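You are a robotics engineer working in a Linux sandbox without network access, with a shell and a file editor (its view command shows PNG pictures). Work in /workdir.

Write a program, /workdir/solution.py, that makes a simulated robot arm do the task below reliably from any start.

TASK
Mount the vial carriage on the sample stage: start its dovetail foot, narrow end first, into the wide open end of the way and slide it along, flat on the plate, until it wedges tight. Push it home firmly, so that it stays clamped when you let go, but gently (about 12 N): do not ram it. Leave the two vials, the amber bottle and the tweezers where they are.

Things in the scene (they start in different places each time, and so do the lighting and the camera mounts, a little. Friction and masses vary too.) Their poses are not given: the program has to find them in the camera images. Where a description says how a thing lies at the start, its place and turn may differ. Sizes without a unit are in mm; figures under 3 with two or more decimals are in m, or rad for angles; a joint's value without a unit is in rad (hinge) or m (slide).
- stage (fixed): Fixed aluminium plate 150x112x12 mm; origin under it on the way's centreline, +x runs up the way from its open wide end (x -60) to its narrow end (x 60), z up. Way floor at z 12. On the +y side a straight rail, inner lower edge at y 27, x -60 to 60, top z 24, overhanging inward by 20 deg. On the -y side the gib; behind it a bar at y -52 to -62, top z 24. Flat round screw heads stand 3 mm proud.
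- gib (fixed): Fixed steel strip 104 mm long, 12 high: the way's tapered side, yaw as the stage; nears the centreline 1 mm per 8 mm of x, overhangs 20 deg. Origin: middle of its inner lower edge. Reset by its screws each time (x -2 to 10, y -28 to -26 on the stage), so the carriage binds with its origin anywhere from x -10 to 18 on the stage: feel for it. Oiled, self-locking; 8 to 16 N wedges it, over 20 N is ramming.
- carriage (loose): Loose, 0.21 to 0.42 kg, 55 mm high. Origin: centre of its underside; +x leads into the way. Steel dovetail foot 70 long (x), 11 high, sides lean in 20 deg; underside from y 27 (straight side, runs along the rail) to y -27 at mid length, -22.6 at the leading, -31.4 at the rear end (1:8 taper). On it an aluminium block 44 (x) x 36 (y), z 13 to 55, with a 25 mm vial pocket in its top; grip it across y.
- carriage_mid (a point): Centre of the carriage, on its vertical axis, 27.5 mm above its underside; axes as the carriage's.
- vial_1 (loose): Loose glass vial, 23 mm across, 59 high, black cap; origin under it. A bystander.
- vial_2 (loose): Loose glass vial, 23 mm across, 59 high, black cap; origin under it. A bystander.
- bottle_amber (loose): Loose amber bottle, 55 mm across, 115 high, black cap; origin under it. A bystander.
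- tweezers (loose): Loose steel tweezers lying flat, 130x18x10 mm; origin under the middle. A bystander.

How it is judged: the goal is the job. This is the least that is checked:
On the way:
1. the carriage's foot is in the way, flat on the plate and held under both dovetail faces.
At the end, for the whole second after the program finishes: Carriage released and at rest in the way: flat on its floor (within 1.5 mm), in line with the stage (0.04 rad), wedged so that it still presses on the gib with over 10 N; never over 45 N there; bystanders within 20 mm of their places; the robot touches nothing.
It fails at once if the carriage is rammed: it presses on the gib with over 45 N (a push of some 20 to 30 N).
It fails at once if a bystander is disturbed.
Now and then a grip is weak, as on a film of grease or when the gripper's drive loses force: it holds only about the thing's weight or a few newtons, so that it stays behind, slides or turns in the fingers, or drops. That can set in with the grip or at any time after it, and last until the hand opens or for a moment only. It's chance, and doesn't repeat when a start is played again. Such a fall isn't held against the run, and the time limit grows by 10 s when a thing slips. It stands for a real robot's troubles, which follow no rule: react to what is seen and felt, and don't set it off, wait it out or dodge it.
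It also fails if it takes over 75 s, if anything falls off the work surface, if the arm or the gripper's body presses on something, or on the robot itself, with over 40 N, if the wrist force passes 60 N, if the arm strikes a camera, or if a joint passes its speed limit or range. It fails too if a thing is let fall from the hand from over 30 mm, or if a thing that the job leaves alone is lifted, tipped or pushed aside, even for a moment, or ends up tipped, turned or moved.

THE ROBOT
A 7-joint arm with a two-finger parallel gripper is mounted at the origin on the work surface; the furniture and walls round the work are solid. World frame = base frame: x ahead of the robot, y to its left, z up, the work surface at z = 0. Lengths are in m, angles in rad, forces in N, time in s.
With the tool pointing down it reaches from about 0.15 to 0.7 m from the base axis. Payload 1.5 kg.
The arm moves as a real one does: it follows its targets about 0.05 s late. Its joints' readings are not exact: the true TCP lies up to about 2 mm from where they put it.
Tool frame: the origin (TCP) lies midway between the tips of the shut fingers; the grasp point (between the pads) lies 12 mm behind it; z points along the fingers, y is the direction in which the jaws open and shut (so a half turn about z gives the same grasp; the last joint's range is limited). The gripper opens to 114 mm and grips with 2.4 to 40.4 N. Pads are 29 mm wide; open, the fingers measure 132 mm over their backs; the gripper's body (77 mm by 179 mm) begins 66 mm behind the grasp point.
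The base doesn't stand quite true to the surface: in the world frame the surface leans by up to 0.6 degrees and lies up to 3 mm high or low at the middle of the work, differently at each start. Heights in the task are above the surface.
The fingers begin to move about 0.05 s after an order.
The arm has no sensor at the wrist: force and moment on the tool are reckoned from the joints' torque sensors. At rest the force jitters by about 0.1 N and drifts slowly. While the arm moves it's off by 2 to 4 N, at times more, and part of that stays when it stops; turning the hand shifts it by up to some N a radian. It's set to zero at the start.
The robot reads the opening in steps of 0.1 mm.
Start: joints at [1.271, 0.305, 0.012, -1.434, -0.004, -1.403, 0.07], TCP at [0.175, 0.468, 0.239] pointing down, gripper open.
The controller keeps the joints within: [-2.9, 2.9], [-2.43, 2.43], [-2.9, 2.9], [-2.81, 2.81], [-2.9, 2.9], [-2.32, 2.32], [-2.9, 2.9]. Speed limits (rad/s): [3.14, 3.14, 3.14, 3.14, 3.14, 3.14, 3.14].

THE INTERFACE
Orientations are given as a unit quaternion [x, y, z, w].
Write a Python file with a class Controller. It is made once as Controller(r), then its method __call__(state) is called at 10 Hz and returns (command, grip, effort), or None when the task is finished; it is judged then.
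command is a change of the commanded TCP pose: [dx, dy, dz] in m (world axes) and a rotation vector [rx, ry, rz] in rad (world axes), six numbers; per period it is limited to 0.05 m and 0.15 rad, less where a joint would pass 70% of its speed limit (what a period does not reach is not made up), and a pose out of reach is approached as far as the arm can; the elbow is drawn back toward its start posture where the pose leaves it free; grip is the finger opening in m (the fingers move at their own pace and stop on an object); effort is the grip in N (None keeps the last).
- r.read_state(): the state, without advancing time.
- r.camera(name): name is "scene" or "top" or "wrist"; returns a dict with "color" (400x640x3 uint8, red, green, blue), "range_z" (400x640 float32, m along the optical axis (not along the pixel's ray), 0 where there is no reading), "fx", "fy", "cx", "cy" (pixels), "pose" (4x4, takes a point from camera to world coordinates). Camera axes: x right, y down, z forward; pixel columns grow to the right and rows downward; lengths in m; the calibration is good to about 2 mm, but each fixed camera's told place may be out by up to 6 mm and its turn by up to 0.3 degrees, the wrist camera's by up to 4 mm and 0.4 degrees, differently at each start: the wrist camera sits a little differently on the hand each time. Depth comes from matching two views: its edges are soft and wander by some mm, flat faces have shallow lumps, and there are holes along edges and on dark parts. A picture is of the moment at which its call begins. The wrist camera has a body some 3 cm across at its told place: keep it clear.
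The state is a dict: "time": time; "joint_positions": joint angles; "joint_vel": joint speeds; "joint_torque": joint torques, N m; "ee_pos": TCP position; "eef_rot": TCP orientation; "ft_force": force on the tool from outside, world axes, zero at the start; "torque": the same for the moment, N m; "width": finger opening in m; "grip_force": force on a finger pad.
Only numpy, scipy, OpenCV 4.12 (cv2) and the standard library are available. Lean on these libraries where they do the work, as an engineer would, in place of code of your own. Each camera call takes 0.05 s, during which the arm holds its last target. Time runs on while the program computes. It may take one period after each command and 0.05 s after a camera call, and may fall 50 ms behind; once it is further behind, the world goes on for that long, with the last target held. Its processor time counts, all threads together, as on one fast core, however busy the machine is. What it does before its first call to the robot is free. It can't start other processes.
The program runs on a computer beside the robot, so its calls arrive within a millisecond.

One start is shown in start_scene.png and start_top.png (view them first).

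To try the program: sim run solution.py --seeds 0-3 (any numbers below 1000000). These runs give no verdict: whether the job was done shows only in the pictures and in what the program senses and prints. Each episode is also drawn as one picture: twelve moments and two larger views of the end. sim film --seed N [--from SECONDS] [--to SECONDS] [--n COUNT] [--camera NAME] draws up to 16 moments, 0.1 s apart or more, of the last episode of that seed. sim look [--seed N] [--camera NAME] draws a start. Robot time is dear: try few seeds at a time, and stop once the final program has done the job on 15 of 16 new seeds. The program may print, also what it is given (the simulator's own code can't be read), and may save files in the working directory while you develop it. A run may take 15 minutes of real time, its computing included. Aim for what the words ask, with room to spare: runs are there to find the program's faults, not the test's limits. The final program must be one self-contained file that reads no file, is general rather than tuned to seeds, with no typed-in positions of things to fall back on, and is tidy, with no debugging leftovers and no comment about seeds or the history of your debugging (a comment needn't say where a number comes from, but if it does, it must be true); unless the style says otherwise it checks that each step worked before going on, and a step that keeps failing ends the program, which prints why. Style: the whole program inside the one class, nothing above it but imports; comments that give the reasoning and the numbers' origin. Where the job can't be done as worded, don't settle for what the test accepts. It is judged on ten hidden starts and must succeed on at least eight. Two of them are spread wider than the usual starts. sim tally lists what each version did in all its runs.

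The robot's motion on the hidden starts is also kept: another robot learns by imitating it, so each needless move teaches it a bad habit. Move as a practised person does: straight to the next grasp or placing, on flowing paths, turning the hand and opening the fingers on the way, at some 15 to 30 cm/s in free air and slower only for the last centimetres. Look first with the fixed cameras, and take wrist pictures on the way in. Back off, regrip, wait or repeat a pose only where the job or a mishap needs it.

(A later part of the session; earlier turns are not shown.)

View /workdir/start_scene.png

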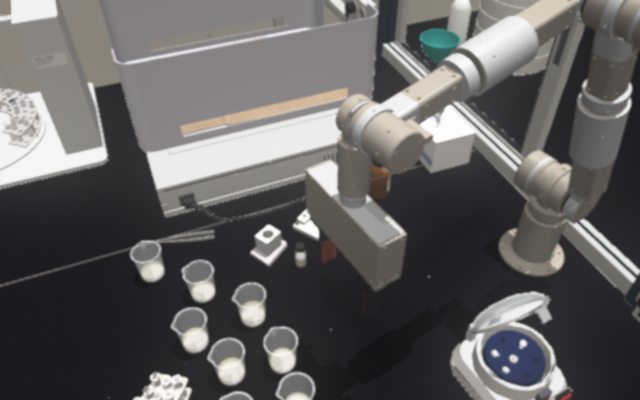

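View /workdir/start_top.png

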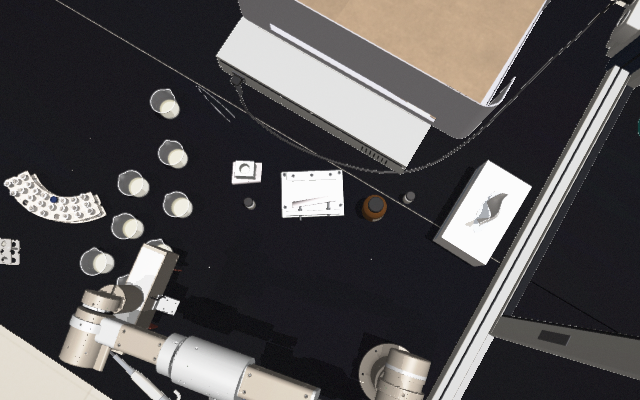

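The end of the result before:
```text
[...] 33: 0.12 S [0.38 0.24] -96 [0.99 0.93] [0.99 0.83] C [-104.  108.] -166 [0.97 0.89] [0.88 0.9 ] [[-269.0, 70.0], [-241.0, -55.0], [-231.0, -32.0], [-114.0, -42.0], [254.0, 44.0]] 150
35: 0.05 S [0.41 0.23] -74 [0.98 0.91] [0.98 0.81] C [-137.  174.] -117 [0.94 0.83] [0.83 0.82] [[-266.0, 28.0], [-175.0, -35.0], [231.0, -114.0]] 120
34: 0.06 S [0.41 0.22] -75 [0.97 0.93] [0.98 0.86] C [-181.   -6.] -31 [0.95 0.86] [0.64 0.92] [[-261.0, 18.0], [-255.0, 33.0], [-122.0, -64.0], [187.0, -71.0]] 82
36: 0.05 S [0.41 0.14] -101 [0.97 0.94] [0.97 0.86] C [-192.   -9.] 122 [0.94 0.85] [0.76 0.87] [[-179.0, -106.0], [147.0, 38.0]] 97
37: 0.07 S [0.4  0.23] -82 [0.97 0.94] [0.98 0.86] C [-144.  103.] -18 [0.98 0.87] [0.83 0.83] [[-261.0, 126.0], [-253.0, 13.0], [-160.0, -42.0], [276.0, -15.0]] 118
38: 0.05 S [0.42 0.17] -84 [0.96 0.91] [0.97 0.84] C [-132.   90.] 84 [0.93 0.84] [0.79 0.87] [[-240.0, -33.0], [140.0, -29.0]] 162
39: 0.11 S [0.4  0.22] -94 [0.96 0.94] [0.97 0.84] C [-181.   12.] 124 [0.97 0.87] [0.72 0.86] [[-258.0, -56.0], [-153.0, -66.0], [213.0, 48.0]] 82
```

```bash
cd /workdir; cat > feas.py <<'E'
import numpy as np,cv2
from scipy import ndimage
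np.set_printoptions(precision=1,suppress=True,linewidth=200)
foot=np.array([(-35,-31.4),(35,-22.6),(35,27),(-35,27)])
def sd(poly,p):
    e=np.roll(poly,-1,0)-poly;n=np.c_[e[:,1],-e[:,0]]/np.linalg.norm(e,axis=1)[:,None]
    d=p[...,None,:]-poly;t=np.clip((d*e).sum(-1)/(e*e).sum(1),0,1)
    dist=np.linalg.norm(d-t[...,None]*e,axis=-1).min(-1);ins=(d*n).sum(-1).max(-1)
    return np.where(ins<0,ins,dist)
X,Y,A=np.meshgrid(np.arange(-110,-49,1.5),np.arange(-45,40,.75),np.radians(np.arange(-60,61,1.5)),indexing='ij')
c,s=np.cos(A),np.sin(A)
def loc(p): dx,dy=p[0]-X,p[1]-Y;return np.stack([c*dx+s*dy,-s*dx+c*dy],-1).astype('f4')
cor=[np.stack([X+c*a-s*b,Y+s*a+c*b],-1) for a,b in foot[1:3]]
def clr(poly):
    poly=np.array(poly,float);return np.minimum.reduce([sd(foot,loc(p)) for p in poly if p[0]<0]+[sd(poly,q) for q in cor])
for gx,gy in((4,-27),(-2,-26),(10,-28)):
  gib=lambda o:[(gx-52,gy-15.5),(gx+52,gy-2.5),(gx+52,gy+6.5+o),(gx-52,gy-6.5+o)]
  rail=lambda o:[(-60,27-o),(60,27-o),(60,43),(-60,43)]
  bar=clr([(-65,-62),(65,-62),(65,-52),(-65,-52)])
  scr=np.minimum(sd(foot,loc((-67,-40))),sd(foot,loc((-67,40))))-4.2
  up=np.minimum.reduce([clr(gib(4.4)),clr(rail(4.4)),bar])
  for name,low in(('flat',np.minimum.reduce([clr(gib(0)),clr(rail(0)),bar,scr])),('hover4',np.minimum.reduce([clr(gib(1.5)),clr(rail(1.5)),bar]))):
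    print(gx,gy,name)
    for vx in(-111,-115,-120,-126):
        row=[]
        for vy in range(-45,41,10):
            v=sd(foot,loc((vx,vy)))-11.5
            l=np.where(v>3,low,-9);b=np.full(l.shape[1:],-9.)
            for i in range(len(l)): b=np.minimum(l[i],np.maximum(ndimage.maximum_filter(b,5),up[i]))
            row.append(b.max())
        print(vx,np.array(row))
E
time python3 feas.py
```

```text
4 -27 flat
-111 [ 3.  -0.  -0.6 -0.6 -0.6 -0.6 -0.6 -0.6  3. ]
-115 [ 3.   0.8 -0.3 -0.3 -0.3 -0.3 -0.3  0.3  3. ]
-120 [3.  1.9 0.1 0.1 0.1 0.1 0.1 1.9 3. ]
-126 [3.  3.  0.7 0.3 0.3 0.4 2.5 3.  3. ]
4 -27 hover4
-111 [ 1.5 -0.6 -0.6 -0.6 -0.6 -0.6 -0.6  0.5  1.5]
-115 [ 1.5 -0.3 -0.3 -0.3 -0.3 -0.3 -0.3  1.5  1.5]
-120 [1.5 0.5 0.1 0.1 0.1 0.1 0.2 1.5 1.5]
-126 [1.5 1.5 0.3 0.3 0.3 0.3 1.5 1.5 1.5]
-2 -26 flat
-111 [ 2.2 -0.7 -1.4 -1.4 -1.4 -1.4 -1.4 -0.8  2.2]
-115 [ 2.2  0.3 -1.3 -1.3 -1.3 -1.3 -1.3  0.3  2.2]
-120 [ 2.2  1.1 -0.7 -0.7 -0.7 -0.7 -0.7  1.4  2.2]
-126 [ 2.2  2.2  0.  -0.6 -0.6 -0.6 -0.6  2.2  2.2]
-2 -26 hover4
-111 [ 0.8 -1.4 -1.4 -1.4 -1.4 -1.4 -1.4 -1.4  0.8]
-115 [ 0.8 -1.2 -1.3 -1.3 -1.3 -1.3 -1.3 -0.6  0.8]
-120 [ 0.8 -0.4 -0.7 -0.7 -0.7 -0.7 -0.7  0.5  0.8]
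-126 [ 0.8  0.8 -0.6 -0.6 -0.6 -0.6 -0.4  0.8  0.8]
10 -28 flat
-111 [3.4 0.5 0.2 0.2 0.2 0.2 0.2 0.8 3.4]
-115 [3.4 1.5 0.7 0.7 0.7 0.7 0.7 2.1 3.4]
-120 [3.4 2.3 0.9 0.9 0.9 0.9 2.9 3.  3.4]
-126 [3.4 3.4 1.5 1.3 2.9 3.2 3.4 3.4 3.4]
10 -28 hover4
-111 [2.3 0.2 0.2 0.2 0.2 0.2 0.2 2.2 2.5]
-115 [2.5 0.7 0.7 0.7 0.7 0.7 1.1 2.5 2.5]
-120 [2.5 0.9 0.9 0.9 0.9 0.9 2.3 2.5 2.5]
-126 [2.5 2.4 1.3 1.3 2.5 2.5 2.5 2.5 2.5]

real	0m45.036s
user	0m42.872s
sys	0m2.647s
```

```bash
cd /workdir; cat > solution.py <<'E'
import cv2
import numpy as np
from scipy import ndimage
from scipy.spatial.transform import Rotation


class Controller:
    """Mounts the vial carriage in the stage's dovetail way.

    The top camera finds everything roughly; wrist pictures taken on the way refine it by
    fitting the known shapes. The job is one generator that yields a command per period.

    Poses are 4x4 matrices or 6-vectors (x, y, z, roll, pitch, yaw). The "hand" frame is the
    tool frame turned over about x, so that its z points up like the carriage's.
    """

    class Mishap(Exception):
        """A step did not work; the job goes on from what is seen then."""

    DT = 0.1
    SPEED = 0.30        # peak speed in free air
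    TURN_RATE = 1.3     # peak rad/s; a command is limited to 1.5
    WRIST_RANGE = 2.6   # last joint, 0.3 rad inside its limit as the forecast is rough
    ATTEMPTS = 6

    BLOCK_WIDTH = 0.036
    OPENING = 0.052     # 8 mm to spare a side, while the fingers' backs stay near the foot
    GRIP_FORCE = 35.0
    GRIP_HEIGHT = 0.022  # fingertips over the underside: 7 mm above the rail's screw heads

    FLOOR = 0.012
    RAIL_Y = 0.027
    LIP_HEIGHT = 0.012
    LEAN = np.radians(20)
    FIRST_BIND, LAST_BIND = -0.010, 0.018
    PUSH = 12.0
    VIAL_RADIUS, VIAL_HEIGHT = 0.0115, 0.059

    # Boxes (x0, x1, y0, y1, underside) checked against obstacles: the carriage in its own
    # frame, and the gripper's body, with the bracket on its back, in the hand's.
    FOOT_BOX = (-0.035, 0.035, -0.0314, 0.027, 0.0)
    BODY_BOX = (-0.080, 0.040, -0.090, 0.090, 0.078)

    def __init__(self, r):
        self.robot = r
        self.flip = self._pose(turn=(np.pi, 0, 0))
        box = self._box
        # Sizes in mm are the task's. Measured in wrist pictures: the plate's span in y, its
        # eased top edge, the bar's length and the backs of rail and gib. The gib is drawn
        # in the middle of its range.
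        self.stage_model = self._model([
            box(-75, 75, -65, 47, 0, 0)[:4] + box(-74.4, 74.4, -64.5, 46.6, 12, 12)[4:],
            box(-60, 60, 27, 43, 12, 12)[:4] + box(-60, 60, 22.6, 43, 24, 24)[4:],
            box(-65, 65, -62, -52, 12, 24),
            [(-48, -42, 12), (56, -29, 12), (56, -20.5, 12), (-48, -33.5, 12),
             (-48, -42, 24), (56, -29, 24), (56, -16.1, 24), (-48, -29.1, 24)]], 0.005)
        self.carriage_model = self._model([
            [(-35, -31.4, 0), (35, -22.6, 0), (35, 27, 0), (-35, 27, 0),
             (-35, -27.4, 11), (35, -18.6, 11), (35, 23, 11), (-35, 23, 11)],
            box(-22, 22, -18, 18, 11, 55)], 0.003)
        faces = self.carriage_model["faces"]
        in_pocket = (faces[:, 2] > 0.054) & (np.hypot(faces[:, 0], faces[:, 1]) < 0.0155)
        self.carriage_model["faces"] = faces[~in_pocket]
        self.job = self._job()

    def __call__(self, state):
        self.state = state
        self.hand = self._pose(state["ee_pos"], Rotation.from_quat(state["eef_rot"]).as_rotvec()) @ self.flip
        self.force = np.array(state["ft_force"])
        return next(self.job, None)

    # ------------------------------------------------------------------ the job

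    def _job(self):
        self.target = self.previous = self.hand
        self.opening = self.OPENING
        self.held = None
        try:
            self._calibrate_wrist_camera()
            self._survey()
        except self.Mishap as why:
            print("Stopped:", why)
            return
        yield from self._pick()
        yield from self._carry()
        yield from self._land()
        yield from self._slide()
        yield from self._release()

    def _pick(self):
        """Reach over the carriage and down round its block in one sweep, and grip."""
        start = self._vector(self.target)
        grasp = self._choose_grasp()
        goal = lambda: self.carriage @ grasp
        end = self._reachable(goal())
        # 75 mm up, the fingertips are clear of the block, the vials and the beakers.
        hover = end + np.r_[0.075 * self.carriage[:3, 2], 0, 0, 0]
        reach = self._duration(hover - start)
        path = self._strokes(start, [(hover, 0, reach), (end, reach - 0.3, 1.0)])
        looks = {round(t / self.DT) for t in (0.45 * reach, reach - 0.4, reach + 0.1)}
        yield from self._follow(path, goal, lambda i: i in looks and self._look_at_carriage())
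        self.opening = 0.0
        for _ in range(10):
            width = self.state["width"]
            yield self._command(self.target)
            if self.state["grip_force"] > 1 and abs(self.state["width"] - width) < 0.0003:
                break
        if abs(self.state["width"] - self.BLOCK_WIDTH) > 0.003:
            raise self.Mishap("the fingers did not close on the block")
        self.held = np.linalg.inv(self.hand) @ self.carriage
        self._measure_grip(self._wrist_picture(), first=True)

    def _choose_grasp(self):
        """The hand's pose on the carriage: of the two ways round, the one that turns least."""
        options = []
        for turn in (0, np.pi):
            for height in self.GRIP_HEIGHT + np.array([0, 0.006, 0.012]):
                grasp = self._pose((0, 0, height), (0, 0, turn))
                places = [self.carriage, self.stage @ self._pose((-0.1, 0, self.FLOOR)),
                          self.stage @ self._pose((self.LAST_BIND, 0, self.FLOOR))]
                poses = np.array([self._reachable(place @ grasp) for place in places])
                strain = max(abs(self._wrist_angle(pose)) for pose in poses) - self.WRIST_RANGE
                crowding = 0.008 - self._clearance(poses, self.BODY_BOX).min()
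                turning = np.abs(np.diff(np.r_[self._vector(self.target)[5], poses[:, 5]])).sum()
                options.append((turning + 10 * height + 100 * max(strain, 0) + 1000 * max(crowding, 0), grasp))
        return min(options, key=lambda option: option[0])[1]

    def _entry(self):
        """Carriage poses on the stage, from hovering above the way's mouth to lying in it.

        Normally the nose comes down 5 mm short of the rail. A vial in the run-in leaves no room
        for the tail there; then the foot comes down as far back as the vial allows, rolled so
        that its straight edge hooks under the rail's lip before the other passes the gib's.
        """
        back = -1.0
        for x, y, _ in self._apply(np.linalg.inv(self.stage), self.vials):
            keep_off = self.VIAL_RADIUS + 0.0035
            aside = max(y - self.RAIL_Y, -0.039 - y, 0)  # the tail sweeps y -39 to 27 mm
            if -0.2 < x < 0 and aside < keep_off:
                back = max(back, x + np.sqrt(keep_off ** 2 - aside ** 2) + 0.035)
        x = np.clip(back + 0.003, -0.100, max(back, -0.078))
        # Past x -91 mm the nose may be over the gib. A roll of 12 degrees is as much as lets the
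        # straight edge reach the floor while the other is level with the gib's top.
        roll = np.radians(12) if x > -0.091 else 0.0
        lip = self.RAIL_Y - self.LIP_HEIGHT * np.tan(self.LEAN)

        def by_edge(x, y, z, roll):
            return self._pose((x, y, self.FLOOR + z), (-roll, 0, 0)) @ self._pose((0, -self.RAIL_Y, 0))

        def tucked(z, roll):
            return by_edge(x, lip + (self.LIP_HEIGHT - z) * np.tan(self.LEAN - roll), z, roll)

        outside = lip - 0.0025
        poses = [by_edge(max(x - 0.008, back + 0.008), outside, 0.024, roll), by_edge(x, outside, 0.011, roll)]
        if roll:
            poses += [tucked(0.0035, roll), tucked(0.0015, 0.8 * roll), tucked(0.001, 0.5 * roll)]
        return poses + [self._in_way(x, 0.0005)]

    def _in_way(self, x, z=0.0):
        """Flat in the way at x, midway between the rail and the nearest the gib can be."""
        return self._pose((x, min(x - self.FIRST_BIND, 0) / 16, self.FLOOR + z))

    def _hand_for(self, on_stage):
        return self.stage @ on_stage @ np.linalg.inv(self.held)

    def _carry(self):
        """Take the carriage to the way's mouth, low and round obstacles so a drop does no harm."""
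        goal = lambda: self._hand_for(self._entry()[0])
        start, end = self._vector(self.target), self._reachable(goal())
        across = np.array([start[1] - end[1], end[0] - start[0], 0, 0, 0, 0])
        across /= np.linalg.norm(across) + 1e-9

        def room(path):
            carried = self._vector(self._matrix(path) @ self.held)
            return np.minimum(self._clearance(carried, self.FOOT_BOX), self._clearance(path, self.BODY_BOX))

        wanted = np.minimum(room(np.array([start, end])).min(0), 0.012) - 0.002
        options = []
        for extra in (0, 0.036, 0.060):  # above the rails, the vials, the beakers
            rise = np.array([0, 0, max(end[2] + extra - start[2], 0), 0, 0, 0])
            over = end + [0, 0, extra, 0, 0, 0]
            lift = self._duration(rise) + 0.1
            for bow in (0, -0.025, 0.025, -0.05, 0.05, -0.08, 0.08):
                length = np.hypot(np.linalg.norm((end - start)[:2]), 2.3 * bow)
                travel = self._duration(np.r_[length, 0, 0, (end - start)[3:]])
                strokes = [(start + rise, 0, lift), (over, 0.6 * lift, travel)]
                if extra:
                    strokes.append((end, 0.6 * lift + travel - 0.2, 0.6))
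                path = self._strokes(start, strokes)
                done = self._ease((self.DT * np.arange(1, len(path) + 1) - 0.6 * lift) / travel)
                path += np.outer(4 * bow * done * (1 - done), across)
                options.append((length + 4 * extra + 100 * max((wanted - room(path)).max(), 0), path))
        path = min(options, key=lambda option: option[0])[1]
        yield from self._follow(path, goal, lambda i: i % 3 == 0 and i and self._look_while_holding())

    def _land(self):
        """Lower the foot onto the way's floor."""
        self._look_while_holding()
        knots = np.array([self._vector(self.target)] + [self._reachable(self._hand_for(p)) for p in self._entry()[1:]])
        # A turn counts by how far it moves the foot's far edge, 50 mm off.
        lengths = np.linalg.norm(np.diff(knots, axis=0) * [1, 1, 1, 0.05, 0.05, 0.05], axis=1)
        along = np.r_[0, np.cumsum(lengths)]
        count = int(along[-1] / 0.025 / self.DT) + 1
        for s in along[-1] * self._ease(np.arange(1, count + 1) / count):
            yield self._command(self._matrix(np.array([np.interp(s, along, k) for k in knots.T])), free=True)

    def _slide(self):
        x = (np.linalg.inv(self.stage) @ self.target @ self.held)[0, 3]
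        speed = 0
        base = []
        while x < 0.03:
            speed = min(speed + 0.02, np.clip((self.FIRST_BIND - 0.002 - x) / 0.3, 0.006, 0.06))
            x += speed * self.DT
            yield self._command(self._hand_for(self._in_way(x)))
            f = -self.force @ self.stage[:3, 0]
            if x < -0.012:
                base.append(f)
            elif f - np.mean(base[-5:]) > 11:
                break
        for _ in range(8):
            yield self._command(self.target)
        self._look_while_holding()

    def _release(self):
        self.opening = self.OPENING
        for _ in range(8):
            yield self._command(self.target)
        start = self._vector(self.target)
        self.carriage = self.hand @ self.held
        yield from self._follow(self._strokes(start, [(start + [0, 0, 0.07, 0, 0, 0], 0, 0.7)]))
        self._look_at_carriage()

    # ------------------------------------------------------------------ motion

    def _command(self, pose, free=False):
        """The command that takes the hand's target to pose.

        In free air the record of the target is drawn toward where the hand shows it to be (half
        a period behind), which makes up for joint friction and for what a period did not reach.
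        """
        if free:
            expected = self._step(self.target, self.previous) / 2
            error = 0.25 * (self._step(self.target, self.hand) - expected)
        else:
            error = 0.0
        command = self._step(self.target, pose) - error
        self.previous, self.target = self.target, pose
        return command, self.opening, self.GRIP_FORCE

    def _follow(self, path, goal=None, look=None):
        """Run along path, easing it over toward goal() as pictures move the goal."""
        shift = np.zeros(6)
        for i, point in enumerate(path):
            if look:
                look(i)
            if goal:
                wanted = self._vector(goal()) - path[-1]
                wanted[3:] = self._wrap(wanted[3:])
                shift += (wanted - shift) * max(0.35, 1 / (len(path) - i))
            yield self._command(self._matrix(point + shift), free=True)

    def _strokes(self, start, strokes):
        """A path of overlapping smooth strokes, each (goal, starting time, duration)."""
        total = max(begin + duration for _, begin, duration in strokes)
        times = self.DT * np.arange(1, np.ceil(total / self.DT - 1e-6) + 1)
        path = np.tile(start, (len(times), 1))
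        for goal, begin, duration in strokes:
            path += np.outer(self._ease((times - begin) / duration), goal - start)
            start = goal
        return path

    def _duration(self, change):
        """Time for a stroke, whose peak speed is 1.5 times its mean; short ones go slower."""
        distance = np.linalg.norm(change[:3])
        return max(1.5 * distance / self.SPEED, 2.4 * np.sqrt(distance),
                   1.5 * np.linalg.norm(change[3:]) / self.TURN_RATE, 0.3)

    def _wrist_angle(self, pose):
        """Forecast of the last joint: with the hand down it is bearing less yaw, plus a constant."""
        now = self._vector(self.hand)
        swing = self._wrap(np.arctan2(pose[1], pose[0]) - np.arctan2(now[1], now[0]))
        turn = pose[5] - self._vector(self.target)[5] + self._wrap(self._vector(self.target)[5] - now[5])
        return self.state["joint_positions"][6] + swing - turn

    def _reachable(self, pose):
        """pose as a vector, its yaw counted the way round that the last joint can go."""
        vector = self._vector(pose)
        vector[5] += 2 * np.pi * np.round(self._wrist_angle(vector) / (2 * np.pi))
        return vector

    def _clearance(self, poses, box):
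        """Room between box, at each of poses, and each obstacle: beside it or above it."""
        stage_tops = self.stage_model["faces"][self.stage_model["faces"][:, 5] > 0.9, :3]
        posts = np.vstack([self.clutter, self._apply(self.stage, stage_tops + [0, 0, 0.003]),
                           self.vials + [0, 0, self.VIAL_HEIGHT]])
        radius = np.full(len(posts), 0.004)
        radius[len(posts) - len(self.vials):] = self.VIAL_RADIUS
        dx, dy, dz = (posts[None] - poses[:, None, :3]).transpose(2, 0, 1)
        cos, sin = np.cos(poses[:, 5:]), np.sin(poses[:, 5:])
        x, y = cos * dx + sin * dy, cos * dy - sin * dx
        beside = np.hypot(x - np.clip(x, *box[:2]), y - np.clip(y, *box[2:4])) - radius
        return np.maximum(beside, box[4] - dz)

    # ------------------------------------------------------------------ seeing

    def _picture(self, name):
        picture = dict(self.robot.camera(name))
        depth = picture["range_z"]
        picture["grey"] = cv2.cvtColor(picture["color"], cv2.COLOR_RGB2GRAY).astype(np.float32)
        # The nearest reading round each pixel shows where something hides the shape sought.
        picture["near"] = cv2.erode(np.where(depth > 0, depth, np.float32(9)), np.ones((7, 7)))
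        picture["focal"] = np.array([picture["fx"], picture["fy"]])
        picture["centre"] = np.array([picture["cx"], picture["cy"]])
        return picture

    def _wrist_picture(self):
        picture = self._picture("wrist")
        picture["hand"] = picture["pose"] @ np.linalg.inv(self.told_mount)
        picture["pose"] = picture["hand"] @ self.mount
        return picture

    def _calibrate_wrist_camera(self):
        """Find how the camera really sits on the hand from the red finger pads in its view."""
        picture = self._picture("wrist")
        self.told_mount = np.linalg.inv(self.hand) @ picture["pose"]
        colour = picture["color"].astype(np.float32)
        picture["grey"] = np.clip(3 * (colour[..., 0] - 1.3 * colour[..., 1]), 0, 255)
        picture["near"][:] = 9
        # The pads' red part in mm, measured in wrist pictures.
        half = 500 * self.state["width"]
        pads = self._model([self._box(-13.5, 13.5, y, y + 2.7, 2, 49.5) for y in (half, -half - 2.7)], 0.003)
        seen, outline, _ = self._fit(picture, pads, self.hand, (0.01,) * 3 + (0.002,) * 3,
                                     (0.008, 0.004, 0.002, 0.001, 0.001))
        if outline < 0.6:
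            raise self.Mishap("the wrist camera does not show the finger pads")
        self.mount = np.linalg.inv(seen) @ picture["pose"]

    def _survey(self):
        """Find stage, carriage, vials and whatever else stands up, from the top camera."""
        picture = self._picture("top")
        points, height, table = self._heights(picture)
        bright = picture["grey"] > np.median(picture["grey"][height != 0]) + 60
        flat = (0.02, 0.02, 0.005, 0.005, 0.005, 1.0)

        fits = []
        low = cv2.morphologyEx((bright & (height < 0.035)).astype(np.uint8), cv2.MORPH_CLOSE, np.ones((5, 5)))
        for centre, size, angle, _ in self._blobs(low, points, height, 5):
            if 0.13 < max(size) < 0.22 and 0.09 < min(size) < 0.18:
                for quarter in range(4):
                    # The plate's middle lies 9 mm off the way's centreline.
                    guess = self._pose(table(centre), (0, 0, angle + quarter * np.pi / 2)) @ self._pose((0, 0.009, 0))
                    fits.append(self._fit(picture, self.stage_model, guess, flat, (0.012, 0.006, 0.004)))
        self.stage = self._best(fits, "stage")
        self.carriage = self._find_carriage(picture, points, height, table, flat)

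        # Depth from this far blurs a vial to a small bump, lower than it is.
        self.vials = np.array([table(centre) for centre, size, _, top in self._blobs(height > 0.03, points, height, 3)
                               if max(size) < 0.035 and top < 0.075]).reshape(-1, 3)
        standing = ndimage.binary_opening(height > 0.022, np.ones((2, 2))) & (height < 0.2)
        clutter = (points + [0, 0, 0.008])[::2, ::2][standing[::2, ::2]]
        keep = np.linalg.norm((clutter - (self.stage + self.carriage)[:3, 3] / 2)[:, :2], axis=1) < 0.28
        for place, radius in [(self.carriage[:3, 3], 0.05)] + [(vial, 0.022) for vial in self.vials]:
            keep &= np.linalg.norm((clutter - place)[:, :2], axis=1) > radius
        keep &= (np.abs(self._apply(np.linalg.inv(self.stage), clutter)[:, :2] + [0, 0.009]) > [0.082, 0.063]).any(1)
        cells = np.unique(np.round(clutter[keep] / [0.008, 0.008, 0.004]), axis=0) * [0.008, 0.008, 0.004]
        self.clutter = cells[np.r_[np.diff(cells[:, :2], axis=0).any(1), True]] if len(cells) else cells

    def _find_carriage(self, picture, points, height, table, freedom):
        fits = []
        for centre, size, angle, top in self._blobs(height > 0.034, points, height, 3):
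            if 0.025 < min(size) and max(size) < 0.08 and top < 0.09:
                for eighth in range(8):
                    guess = self._pose(table(centre), (0, 0, angle + eighth * np.pi / 4))
                    fits.append(self._fit(picture, self.carriage_model, guess, freedom, (0.012, 0.008, 0.005, 0.004)))
        return self._best(fits, "carriage")

    def _best(self, fits, name):
        pose, outline, surface = max(fits, key=lambda fit: fit[1] + fit[2], default=(None, 0, 0))
        if outline + surface < 1.2:
            raise self.Mishap(f"the {name} is not to be seen")
        return pose

    def _look_at_carriage(self):
        picture = self._wrist_picture()
        turned = self.carriage @ self._pose(turn=(0, 0, np.pi))
        fits = [self._fit(picture, self.carriage_model, guess, (0.005,) * 3 + (0.01, 0.01, 0.05), (0.012, 0.006, 0.003, 0.002))
                for guess in (self.carriage, turned)]
        pose, outline, surface = fits[0]
        if outline + surface > 1.3:
            self.carriage = pose
        self._update_surroundings(picture)

    def _look_while_holding(self):
        picture = self._wrist_picture()
        self._measure_grip(picture)
        self._update_surroundings(picture)

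    def _measure_grip(self, picture, first=False):
        pose, outline, surface = self._fit(picture, self.carriage_model, picture["hand"] @ self.held,
                                           (0.005, 0.002, 0.005, 0.01, 0.05, 0.03), (0.008, 0.004, 0.002, 0.002))
        if first:
            self.held = np.linalg.inv(picture["hand"]) @ pose

    def _update_surroundings(self, picture):
        """Refine stage and vials from a wrist picture, as far as it shows them."""
        pose, outline, surface = self._fit(picture, self.stage_model, self.stage,
                                           (0.003,) * 3 + (0.003, 0.003, 0.01), (0.012, 0.006, 0.003, 0.002))
        if outline > 0.7 and surface > 0.6:
            self.stage = pose
        points = self._points(picture, 2)[picture["range_z"][::2, ::2] > 0]
        for vial in self.vials:
            offset = points - vial
            around = offset[(np.hypot(offset[:, 0], offset[:, 1]) < 0.026) & (np.abs(offset[:, 2] - self.VIAL_HEIGHT) < 0.015)]
            if len(around) > 30:
                top = np.percentile(around[:, 2], 80)
                cap = around[np.abs(around[:, 2] - top) < 0.003, :2]
                centre, size, _ = cv2.minAreaRect(cap.astype(np.float32))
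                if 0.017 < min(size) and max(size) < 0.027:
                    vial += np.r_[centre, top - self.VIAL_HEIGHT]

    def _points(self, picture, stride=1):
        depth = picture["range_z"][::stride, ::stride]
        rows, columns = stride * np.indices(depth.shape)
        return self._apply(picture["pose"], np.stack([(columns - picture["cx"]) / picture["fx"] * depth,
                                                      (rows - picture["cy"]) / picture["fy"] * depth, depth], -1))

    def _heights(self, picture):
        """World points, their height over the table (0 if unknown), and the table's point at (x, y)."""
        points = self._points(picture)
        known = (picture["range_z"] > 0) & (np.hypot(points[..., 0], points[..., 1]) < 0.75)
        low = points[known & (np.abs(points[..., 2]) < 0.02)][::7]
        for _ in range(3):
            terms = np.c_[low[:, :2], np.ones(len(low))]
            plane = np.linalg.lstsq(terms, low[:, 2], rcond=None)[0]
            misfit = np.abs(terms @ plane - low[:, 2])
            low = low[misfit < 3 * np.median(misfit)]
        height = np.where(known, points[..., 2] - points[..., :2] @ plane[:2] - plane[2], 0)
        return points, height, lambda xy: np.r_[xy, plane @ np.r_[xy, 1]]

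    @staticmethod
    def _blobs(mask, points, height, thinnest):
        """Centre, size, angle and height of each patch of mask, thin lines left out."""
        mask = cv2.morphologyEx(mask.astype(np.uint8), cv2.MORPH_OPEN, np.ones((thinnest, thinnest)))
        labels, _ = ndimage.label(mask)
        for label, window in enumerate(ndimage.find_objects(labels), 1):
            inside = (labels[window] == label) & (height[window] != 0)
            if inside.sum() > 10:
                centre, size, angle = cv2.minAreaRect(points[window][inside][:, :2].astype(np.float32))
                yield centre, size, np.radians(angle), height[window][inside].max()

    def _fit(self, picture, model, pose, freedom, reaches):
        """Fit model to a picture by robust Gauss-Newton steps, starting from pose.

        Its outline is matched to bright-to-dark edges, which are sharp, and its faces to the
        depth. freedom is the prior's spread in each of the six directions, reaches how far each
        round searches. Returns the pose and the shares of outline and of surface that agree.
        """
        focal, centre = picture["focal"], picture["centre"]
        placed = np.linalg.inv(picture["pose"]) @ pose
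        if placed[2, 3] < 0.1:
            return pose, 0.0, 0.0
        prior, moved = 1 / np.square(freedom), np.zeros(6)

        def project(points):
            points = self._apply(placed, points)
            pixels = points[:, :2] / points[:, 2:] * focal + centre
            return points, pixels, self._sample(picture["near"], pixels, 0) > points[:, 2] - 0.025

        for reach in reaches:
            turn = placed[:3, :3]
            eye = -placed[:3, 3] @ turn
            pixel_size = placed[2, 3] / focal[0]

            # An edge is outline where the model is hit on just one side of it.
            edges = model["edges"]
            points, pixels, visible = project(edges[:, :3])
            normals = np.cross(points, edges[:, 3:] @ turn.T)
            normals /= np.linalg.norm(normals[:, :2], axis=1, keepdims=True) + 1e-12
            ahead, behind = (np.isinf(self._cast(model, eye, np.c_[
                (pixels + side * normals[:, :2] - centre) / focal, np.ones(len(edges))] @ turn)) for side in (0.3, -0.3))
            normals[behind] *= -1
            use = visible & (ahead != behind)
            edges, points, pixels, normals = edges[use], points[use], pixels[use], normals[use]
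            span = np.ceil(reach / pixel_size) + 2
            steps = np.arange(-span, span + 0.1, 0.5)
            grey = self._sample(picture["grey"], pixels[:, None] + steps[:, None] * normals[:, None, :2], 1)
            drop = np.nan_to_num(np.maximum(grey[:, :-2] - grey[:, 2:], 0))
            steps = steps[1:-1]
            # Relative contrast prefers the drop to the dark table over shading on the metal.
            contrast = np.nan_to_num(drop / (grey[:, :-2] + grey[:, 2:] + 60))
            contrast *= (np.abs(steps) <= span - 1.5) * (1 - 0.4 * np.abs(steps) / span)
            drop *= np.abs(steps - steps[contrast.argmax(1)][:, None]) <= 1.5
            edge_error = drop @ steps / (drop.sum(1) + 1e-9) * points[:, 2] / focal[0]
            found = contrast.max(1) > 0.1

            faces = model["faces"]
            sight = faces[:, :3] - eye
            facing = -(sight * faces[:, 3:]).sum(1) > 0.3 * np.linalg.norm(sight, axis=1)
            faces = faces[facing & (self._cast(model, eye, sight) > 0.999)]
            points, pixels, visible = project(faces[:, :3])
            depth = self._sample(picture["range_z"], pixels, 0)
            use = visible & (depth > 0)
            faces, points, depth = faces[use], points[use], depth[use]
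            face_error = (points @ turn * faces[:, 3:]).sum(1) * (depth / points[:, 2] - 1)

            directions = np.vstack([normals @ turn, faces[:, 3:]])
            jacobian = np.c_[directions, np.cross(np.vstack([edges[:, :3], faces[:, :3]]), directions)]
            error = np.r_[edge_error, face_error]
            # Edges are good to half a pixel; stereo noise grows with the square of the range.
            noise = np.r_[np.full(len(edges), pixel_size / 2), np.full(len(faces), 0.0005 + 0.003 * placed[2, 3] ** 2)]
            valid = np.r_[found, np.ones(len(faces))]
            step = np.zeros(6)
            for scale in (reach / 2, reach / 4, reach / 4):
                weight = valid / (noise * (1 + ((error - jacobian @ step) / np.maximum(scale, 1.5 * noise)) ** 2)) ** 2
                step = np.linalg.solve(jacobian.T @ (jacobian * weight[:, None]) + np.diag(prior),
                                       jacobian.T @ (weight * error) - prior * moved)
            moved += step
            placed = placed @ self._pose(step[:3], step[3:])
        agree = valid * np.exp(-((error - jacobian @ step) / noise) ** 2 / 8)
        # Too few points in view count as disagreeing.
        return (picture["pose"] @ placed, agree[:len(edges)].sum() / max(len(edges), 30),
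                agree[len(edges):].sum() / max(len(faces), 12))

    @staticmethod
    def _sample(image, pixels, order):
        return ndimage.map_coordinates(image, [pixels[..., 1], pixels[..., 0]], order=order, cval=np.nan)

    # ------------------------------------------------------------------ geometry

    @staticmethod
    def _box(x0, x1, y0, y1, z0, z1):
        return [(x, y, z) for z in (z0, z1) for x, y in ((x0, y0), (x1, y0), (x1, y1), (x0, y1))]

    @staticmethod
    def _model(prisms, spacing):
        """Planes, edge points (with direction) and face points (with normal) of convex prisms in mm."""
        planes, edges, faces = [], [], []
        sides = [(i, (i + 1) % 4, (i + 1) % 4 + 4, i + 4) for i in range(4)]
        for corners in np.array(prisms, float) / 1000:
            for a, b, c, d in corners[[(0, 3, 2, 1), (4, 5, 6, 7)] + sides]:
                normal = np.cross(c - a, d - b)
                normal /= np.linalg.norm(normal)
                planes.append(np.r_[normal, normal @ a])
                # Face points keep 4 mm from the edges, where depth is soft.
                grid = [np.linspace(0.004, side - 0.004, int(side / spacing / 2)) / side if side > 0.0125 else [0.5]
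                        for side in (np.linalg.norm(b - a), np.linalg.norm(d - a))]
                faces += [np.r_[(1 - t) * (a + s * (b - a)) + t * (d + s * (c - d)), normal]
                          for s in grid[0] for t in grid[1]]
            for a, b, c, d in corners[sides]:
                for p, q in ((a, b), (d, c), (a, d)):
                    length = np.linalg.norm(q - p)
                    count = max(1, int(length / spacing))
                    edges += [np.r_[p + (i + 0.5) / count * (q - p), (q - p) / length] for i in range(count)]
        return {"planes": np.reshape(planes, (-1, 6, 4)), "edges": np.array(edges), "faces": np.array(faces)}

    @staticmethod
    def _cast(model, origin, rays):
        """How far along each ray the model is first hit; inf for a miss."""
        normals, offsets = model["planes"][..., :3], model["planes"][..., 3]
        along = normals @ rays.T
        hit = (offsets - normals @ origin)[..., None] / np.where(along == 0, 1e-12, along)
        enter = np.where(along < 0, hit, -np.inf).max(1)
        leave = np.where(along >= 0, hit, np.inf).min(1)
        return np.where(enter < leave, enter, np.inf).min(0)

    @staticmethod
    def _pose(place=(0, 0, 0), turn=(0, 0, 0)):
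        pose = np.eye(4)
        pose[:3, :3] = cv2.Rodrigues(np.array(turn, float))[0]
        pose[:3, 3] = place
        return pose

    @staticmethod
    def _vector(pose):
        return np.concatenate([pose[..., :3, 3], Rotation.from_matrix(pose[..., :3, :3]).as_euler("xyz")], -1)

    @staticmethod
    def _matrix(vector):
        pose = np.tile(np.eye(4), vector.shape[:-1] + (1, 1))
        pose[..., :3, :3] = Rotation.from_euler("xyz", vector[..., 3:]).as_matrix()
        pose[..., :3, 3] = vector[..., :3]
        return pose

    @staticmethod
    def _step(a, b):
        """Translation and rotation vector, in world axes, from pose a to pose b."""
        return np.r_[b[:3, 3] - a[:3, 3], Rotation.from_matrix(b[:3, :3] @ a[:3, :3].T).as_rotvec()]

    @staticmethod
    def _apply(pose, points):
        return points @ pose[:3, :3].T + pose[:3, 3]

    @staticmethod
    def _wrap(angle):
        return (angle + np.pi) % (2 * np.pi) - np.pi

    @staticmethod
    def _ease(t):
        t = np.clip(t, 0, 1)
        return t * t * (3 - 2 * t)
E
cat > tail.py <<'E'

import pickle, time, traceback
_Base = Controller
class Controller(_Base):
    def __init__(s, r):
        super().__init__(r); s.log=[]; s.pics=[]; s.fits=[]
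    def __call__(s, st):
        t=time.process_time()
        try: out=super().__call__(st)
        except Exception: traceback.print_exc(); print(traceback.format_exc()); out=None
        g=s.job; names=[]
        while g is not None and getattr(g,'gi_frame',None): names.append(g.gi_code.co_name); g=g.gi_yieldfrom
        s.log.append(dict(st=st,hand=s.hand,target=s.target,stage=getattr(s,'stage',None),held=s.held,car=getattr(s,'carriage',None),vials=np.array(getattr(s,'vials',[])),ph=[n for n in names if n not in('_job','_follow')],cpu=time.process_time()-t,out=out))
        if out is None:
            k="data/r_%d.pkl"%time.time_ns(); pickle.dump((s.log,s.pics,s.fits),open(k,'wb')); print("LOG",k)
        return out
    def _picture(s,n):
        p=super()._picture(n); p['t']=s.state['time']; s.pics.append(p); return p
    def _fit(s,p,m,*a):
        o=super()._fit(p,m,*a); s.fits.append((s.state['time'],'S' if m is s.stage_model else 'C' if m is s.carriage_model else 'P',p.get('hand'),o)); return o
E
cat > go.sh <<'E'
cat solution.py ${2:-} tail.py > dev.py; sim run dev.py --seeds $1 | tee last.txt
python3 - <<'P'
import re,os
for m in re.finditer(r'seed (\d+): (?:(?!seed \d+:).)*?LOG (\S+)',open('last.txt').read(),re.S): os.replace(m[2],'data/run%s.pkl'%m[1])
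P
E
cat > show.py <<'E'
import pickle,sys,numpy as np
from solution import Controller as C
from scipy.spatial.transform import Rotation as R
np.set_printoptions(precision=1,suppress=True,linewidth=220,floatmode='fixed',sign=' ')
log,pics,fits=pickle.load(open('data/run%s.pkl'%sys.argv[1],'rb'))
inv=np.linalg.inv
U=np.r_[[1e3]*3,[57.3]*3]
V=lambda T:C._vector(T)*U
S=log[-1]['stage']
what=sys.argv[2]
if 'f' in what:
  print('vials',C._apply(inv(S),log[0]['vials'])*1e3,C._apply(inv(S),log[-1]['vials'])*1e3)
  for t,k,h,o in fits:
    if h is not None: print('%.2f'%t,k,V(inv(S)@o[0]),'%.2f %.2f'%o[1:3],V(inv(h)@o[0]) if k=='C' else '')
if 'l' in what:
  for a,l in zip(log,log[1:]):
    st=l['st']
    if len(sys.argv)>3 and not any(p in sys.argv[3] for p in a['ph']): continue
    H=l['held'] if l['held'] is not None else np.eye(4)
    Sx=l['stage'];F=st['ft_force'];M=st['torque']-np.cross(l['hand'][:3,:3]@[.0125,.0475,-.174],F)
    e=C._step(a['target'],l['hand']);e=np.r_[e[:3]@Sx[:3,:3],e[3:]@Sx[:3,:3]]*U
    print('%.2f'%st['time'],a['ph'][-1][:6] if a['ph'] else '',V(inv(Sx)@l['hand']@H),'e',e,'F',F@Sx[:3,:3],'Mc',M@Sx[:3,:3]*100,'w%.1f g%.0f q7 %.2f cpu%d'%(st['width']*1e3,st['grip_force'],st['joint_positions'][6],l['cpu']*1e3))
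E
bash go.sh 3; python3 show.py 3 fl
```

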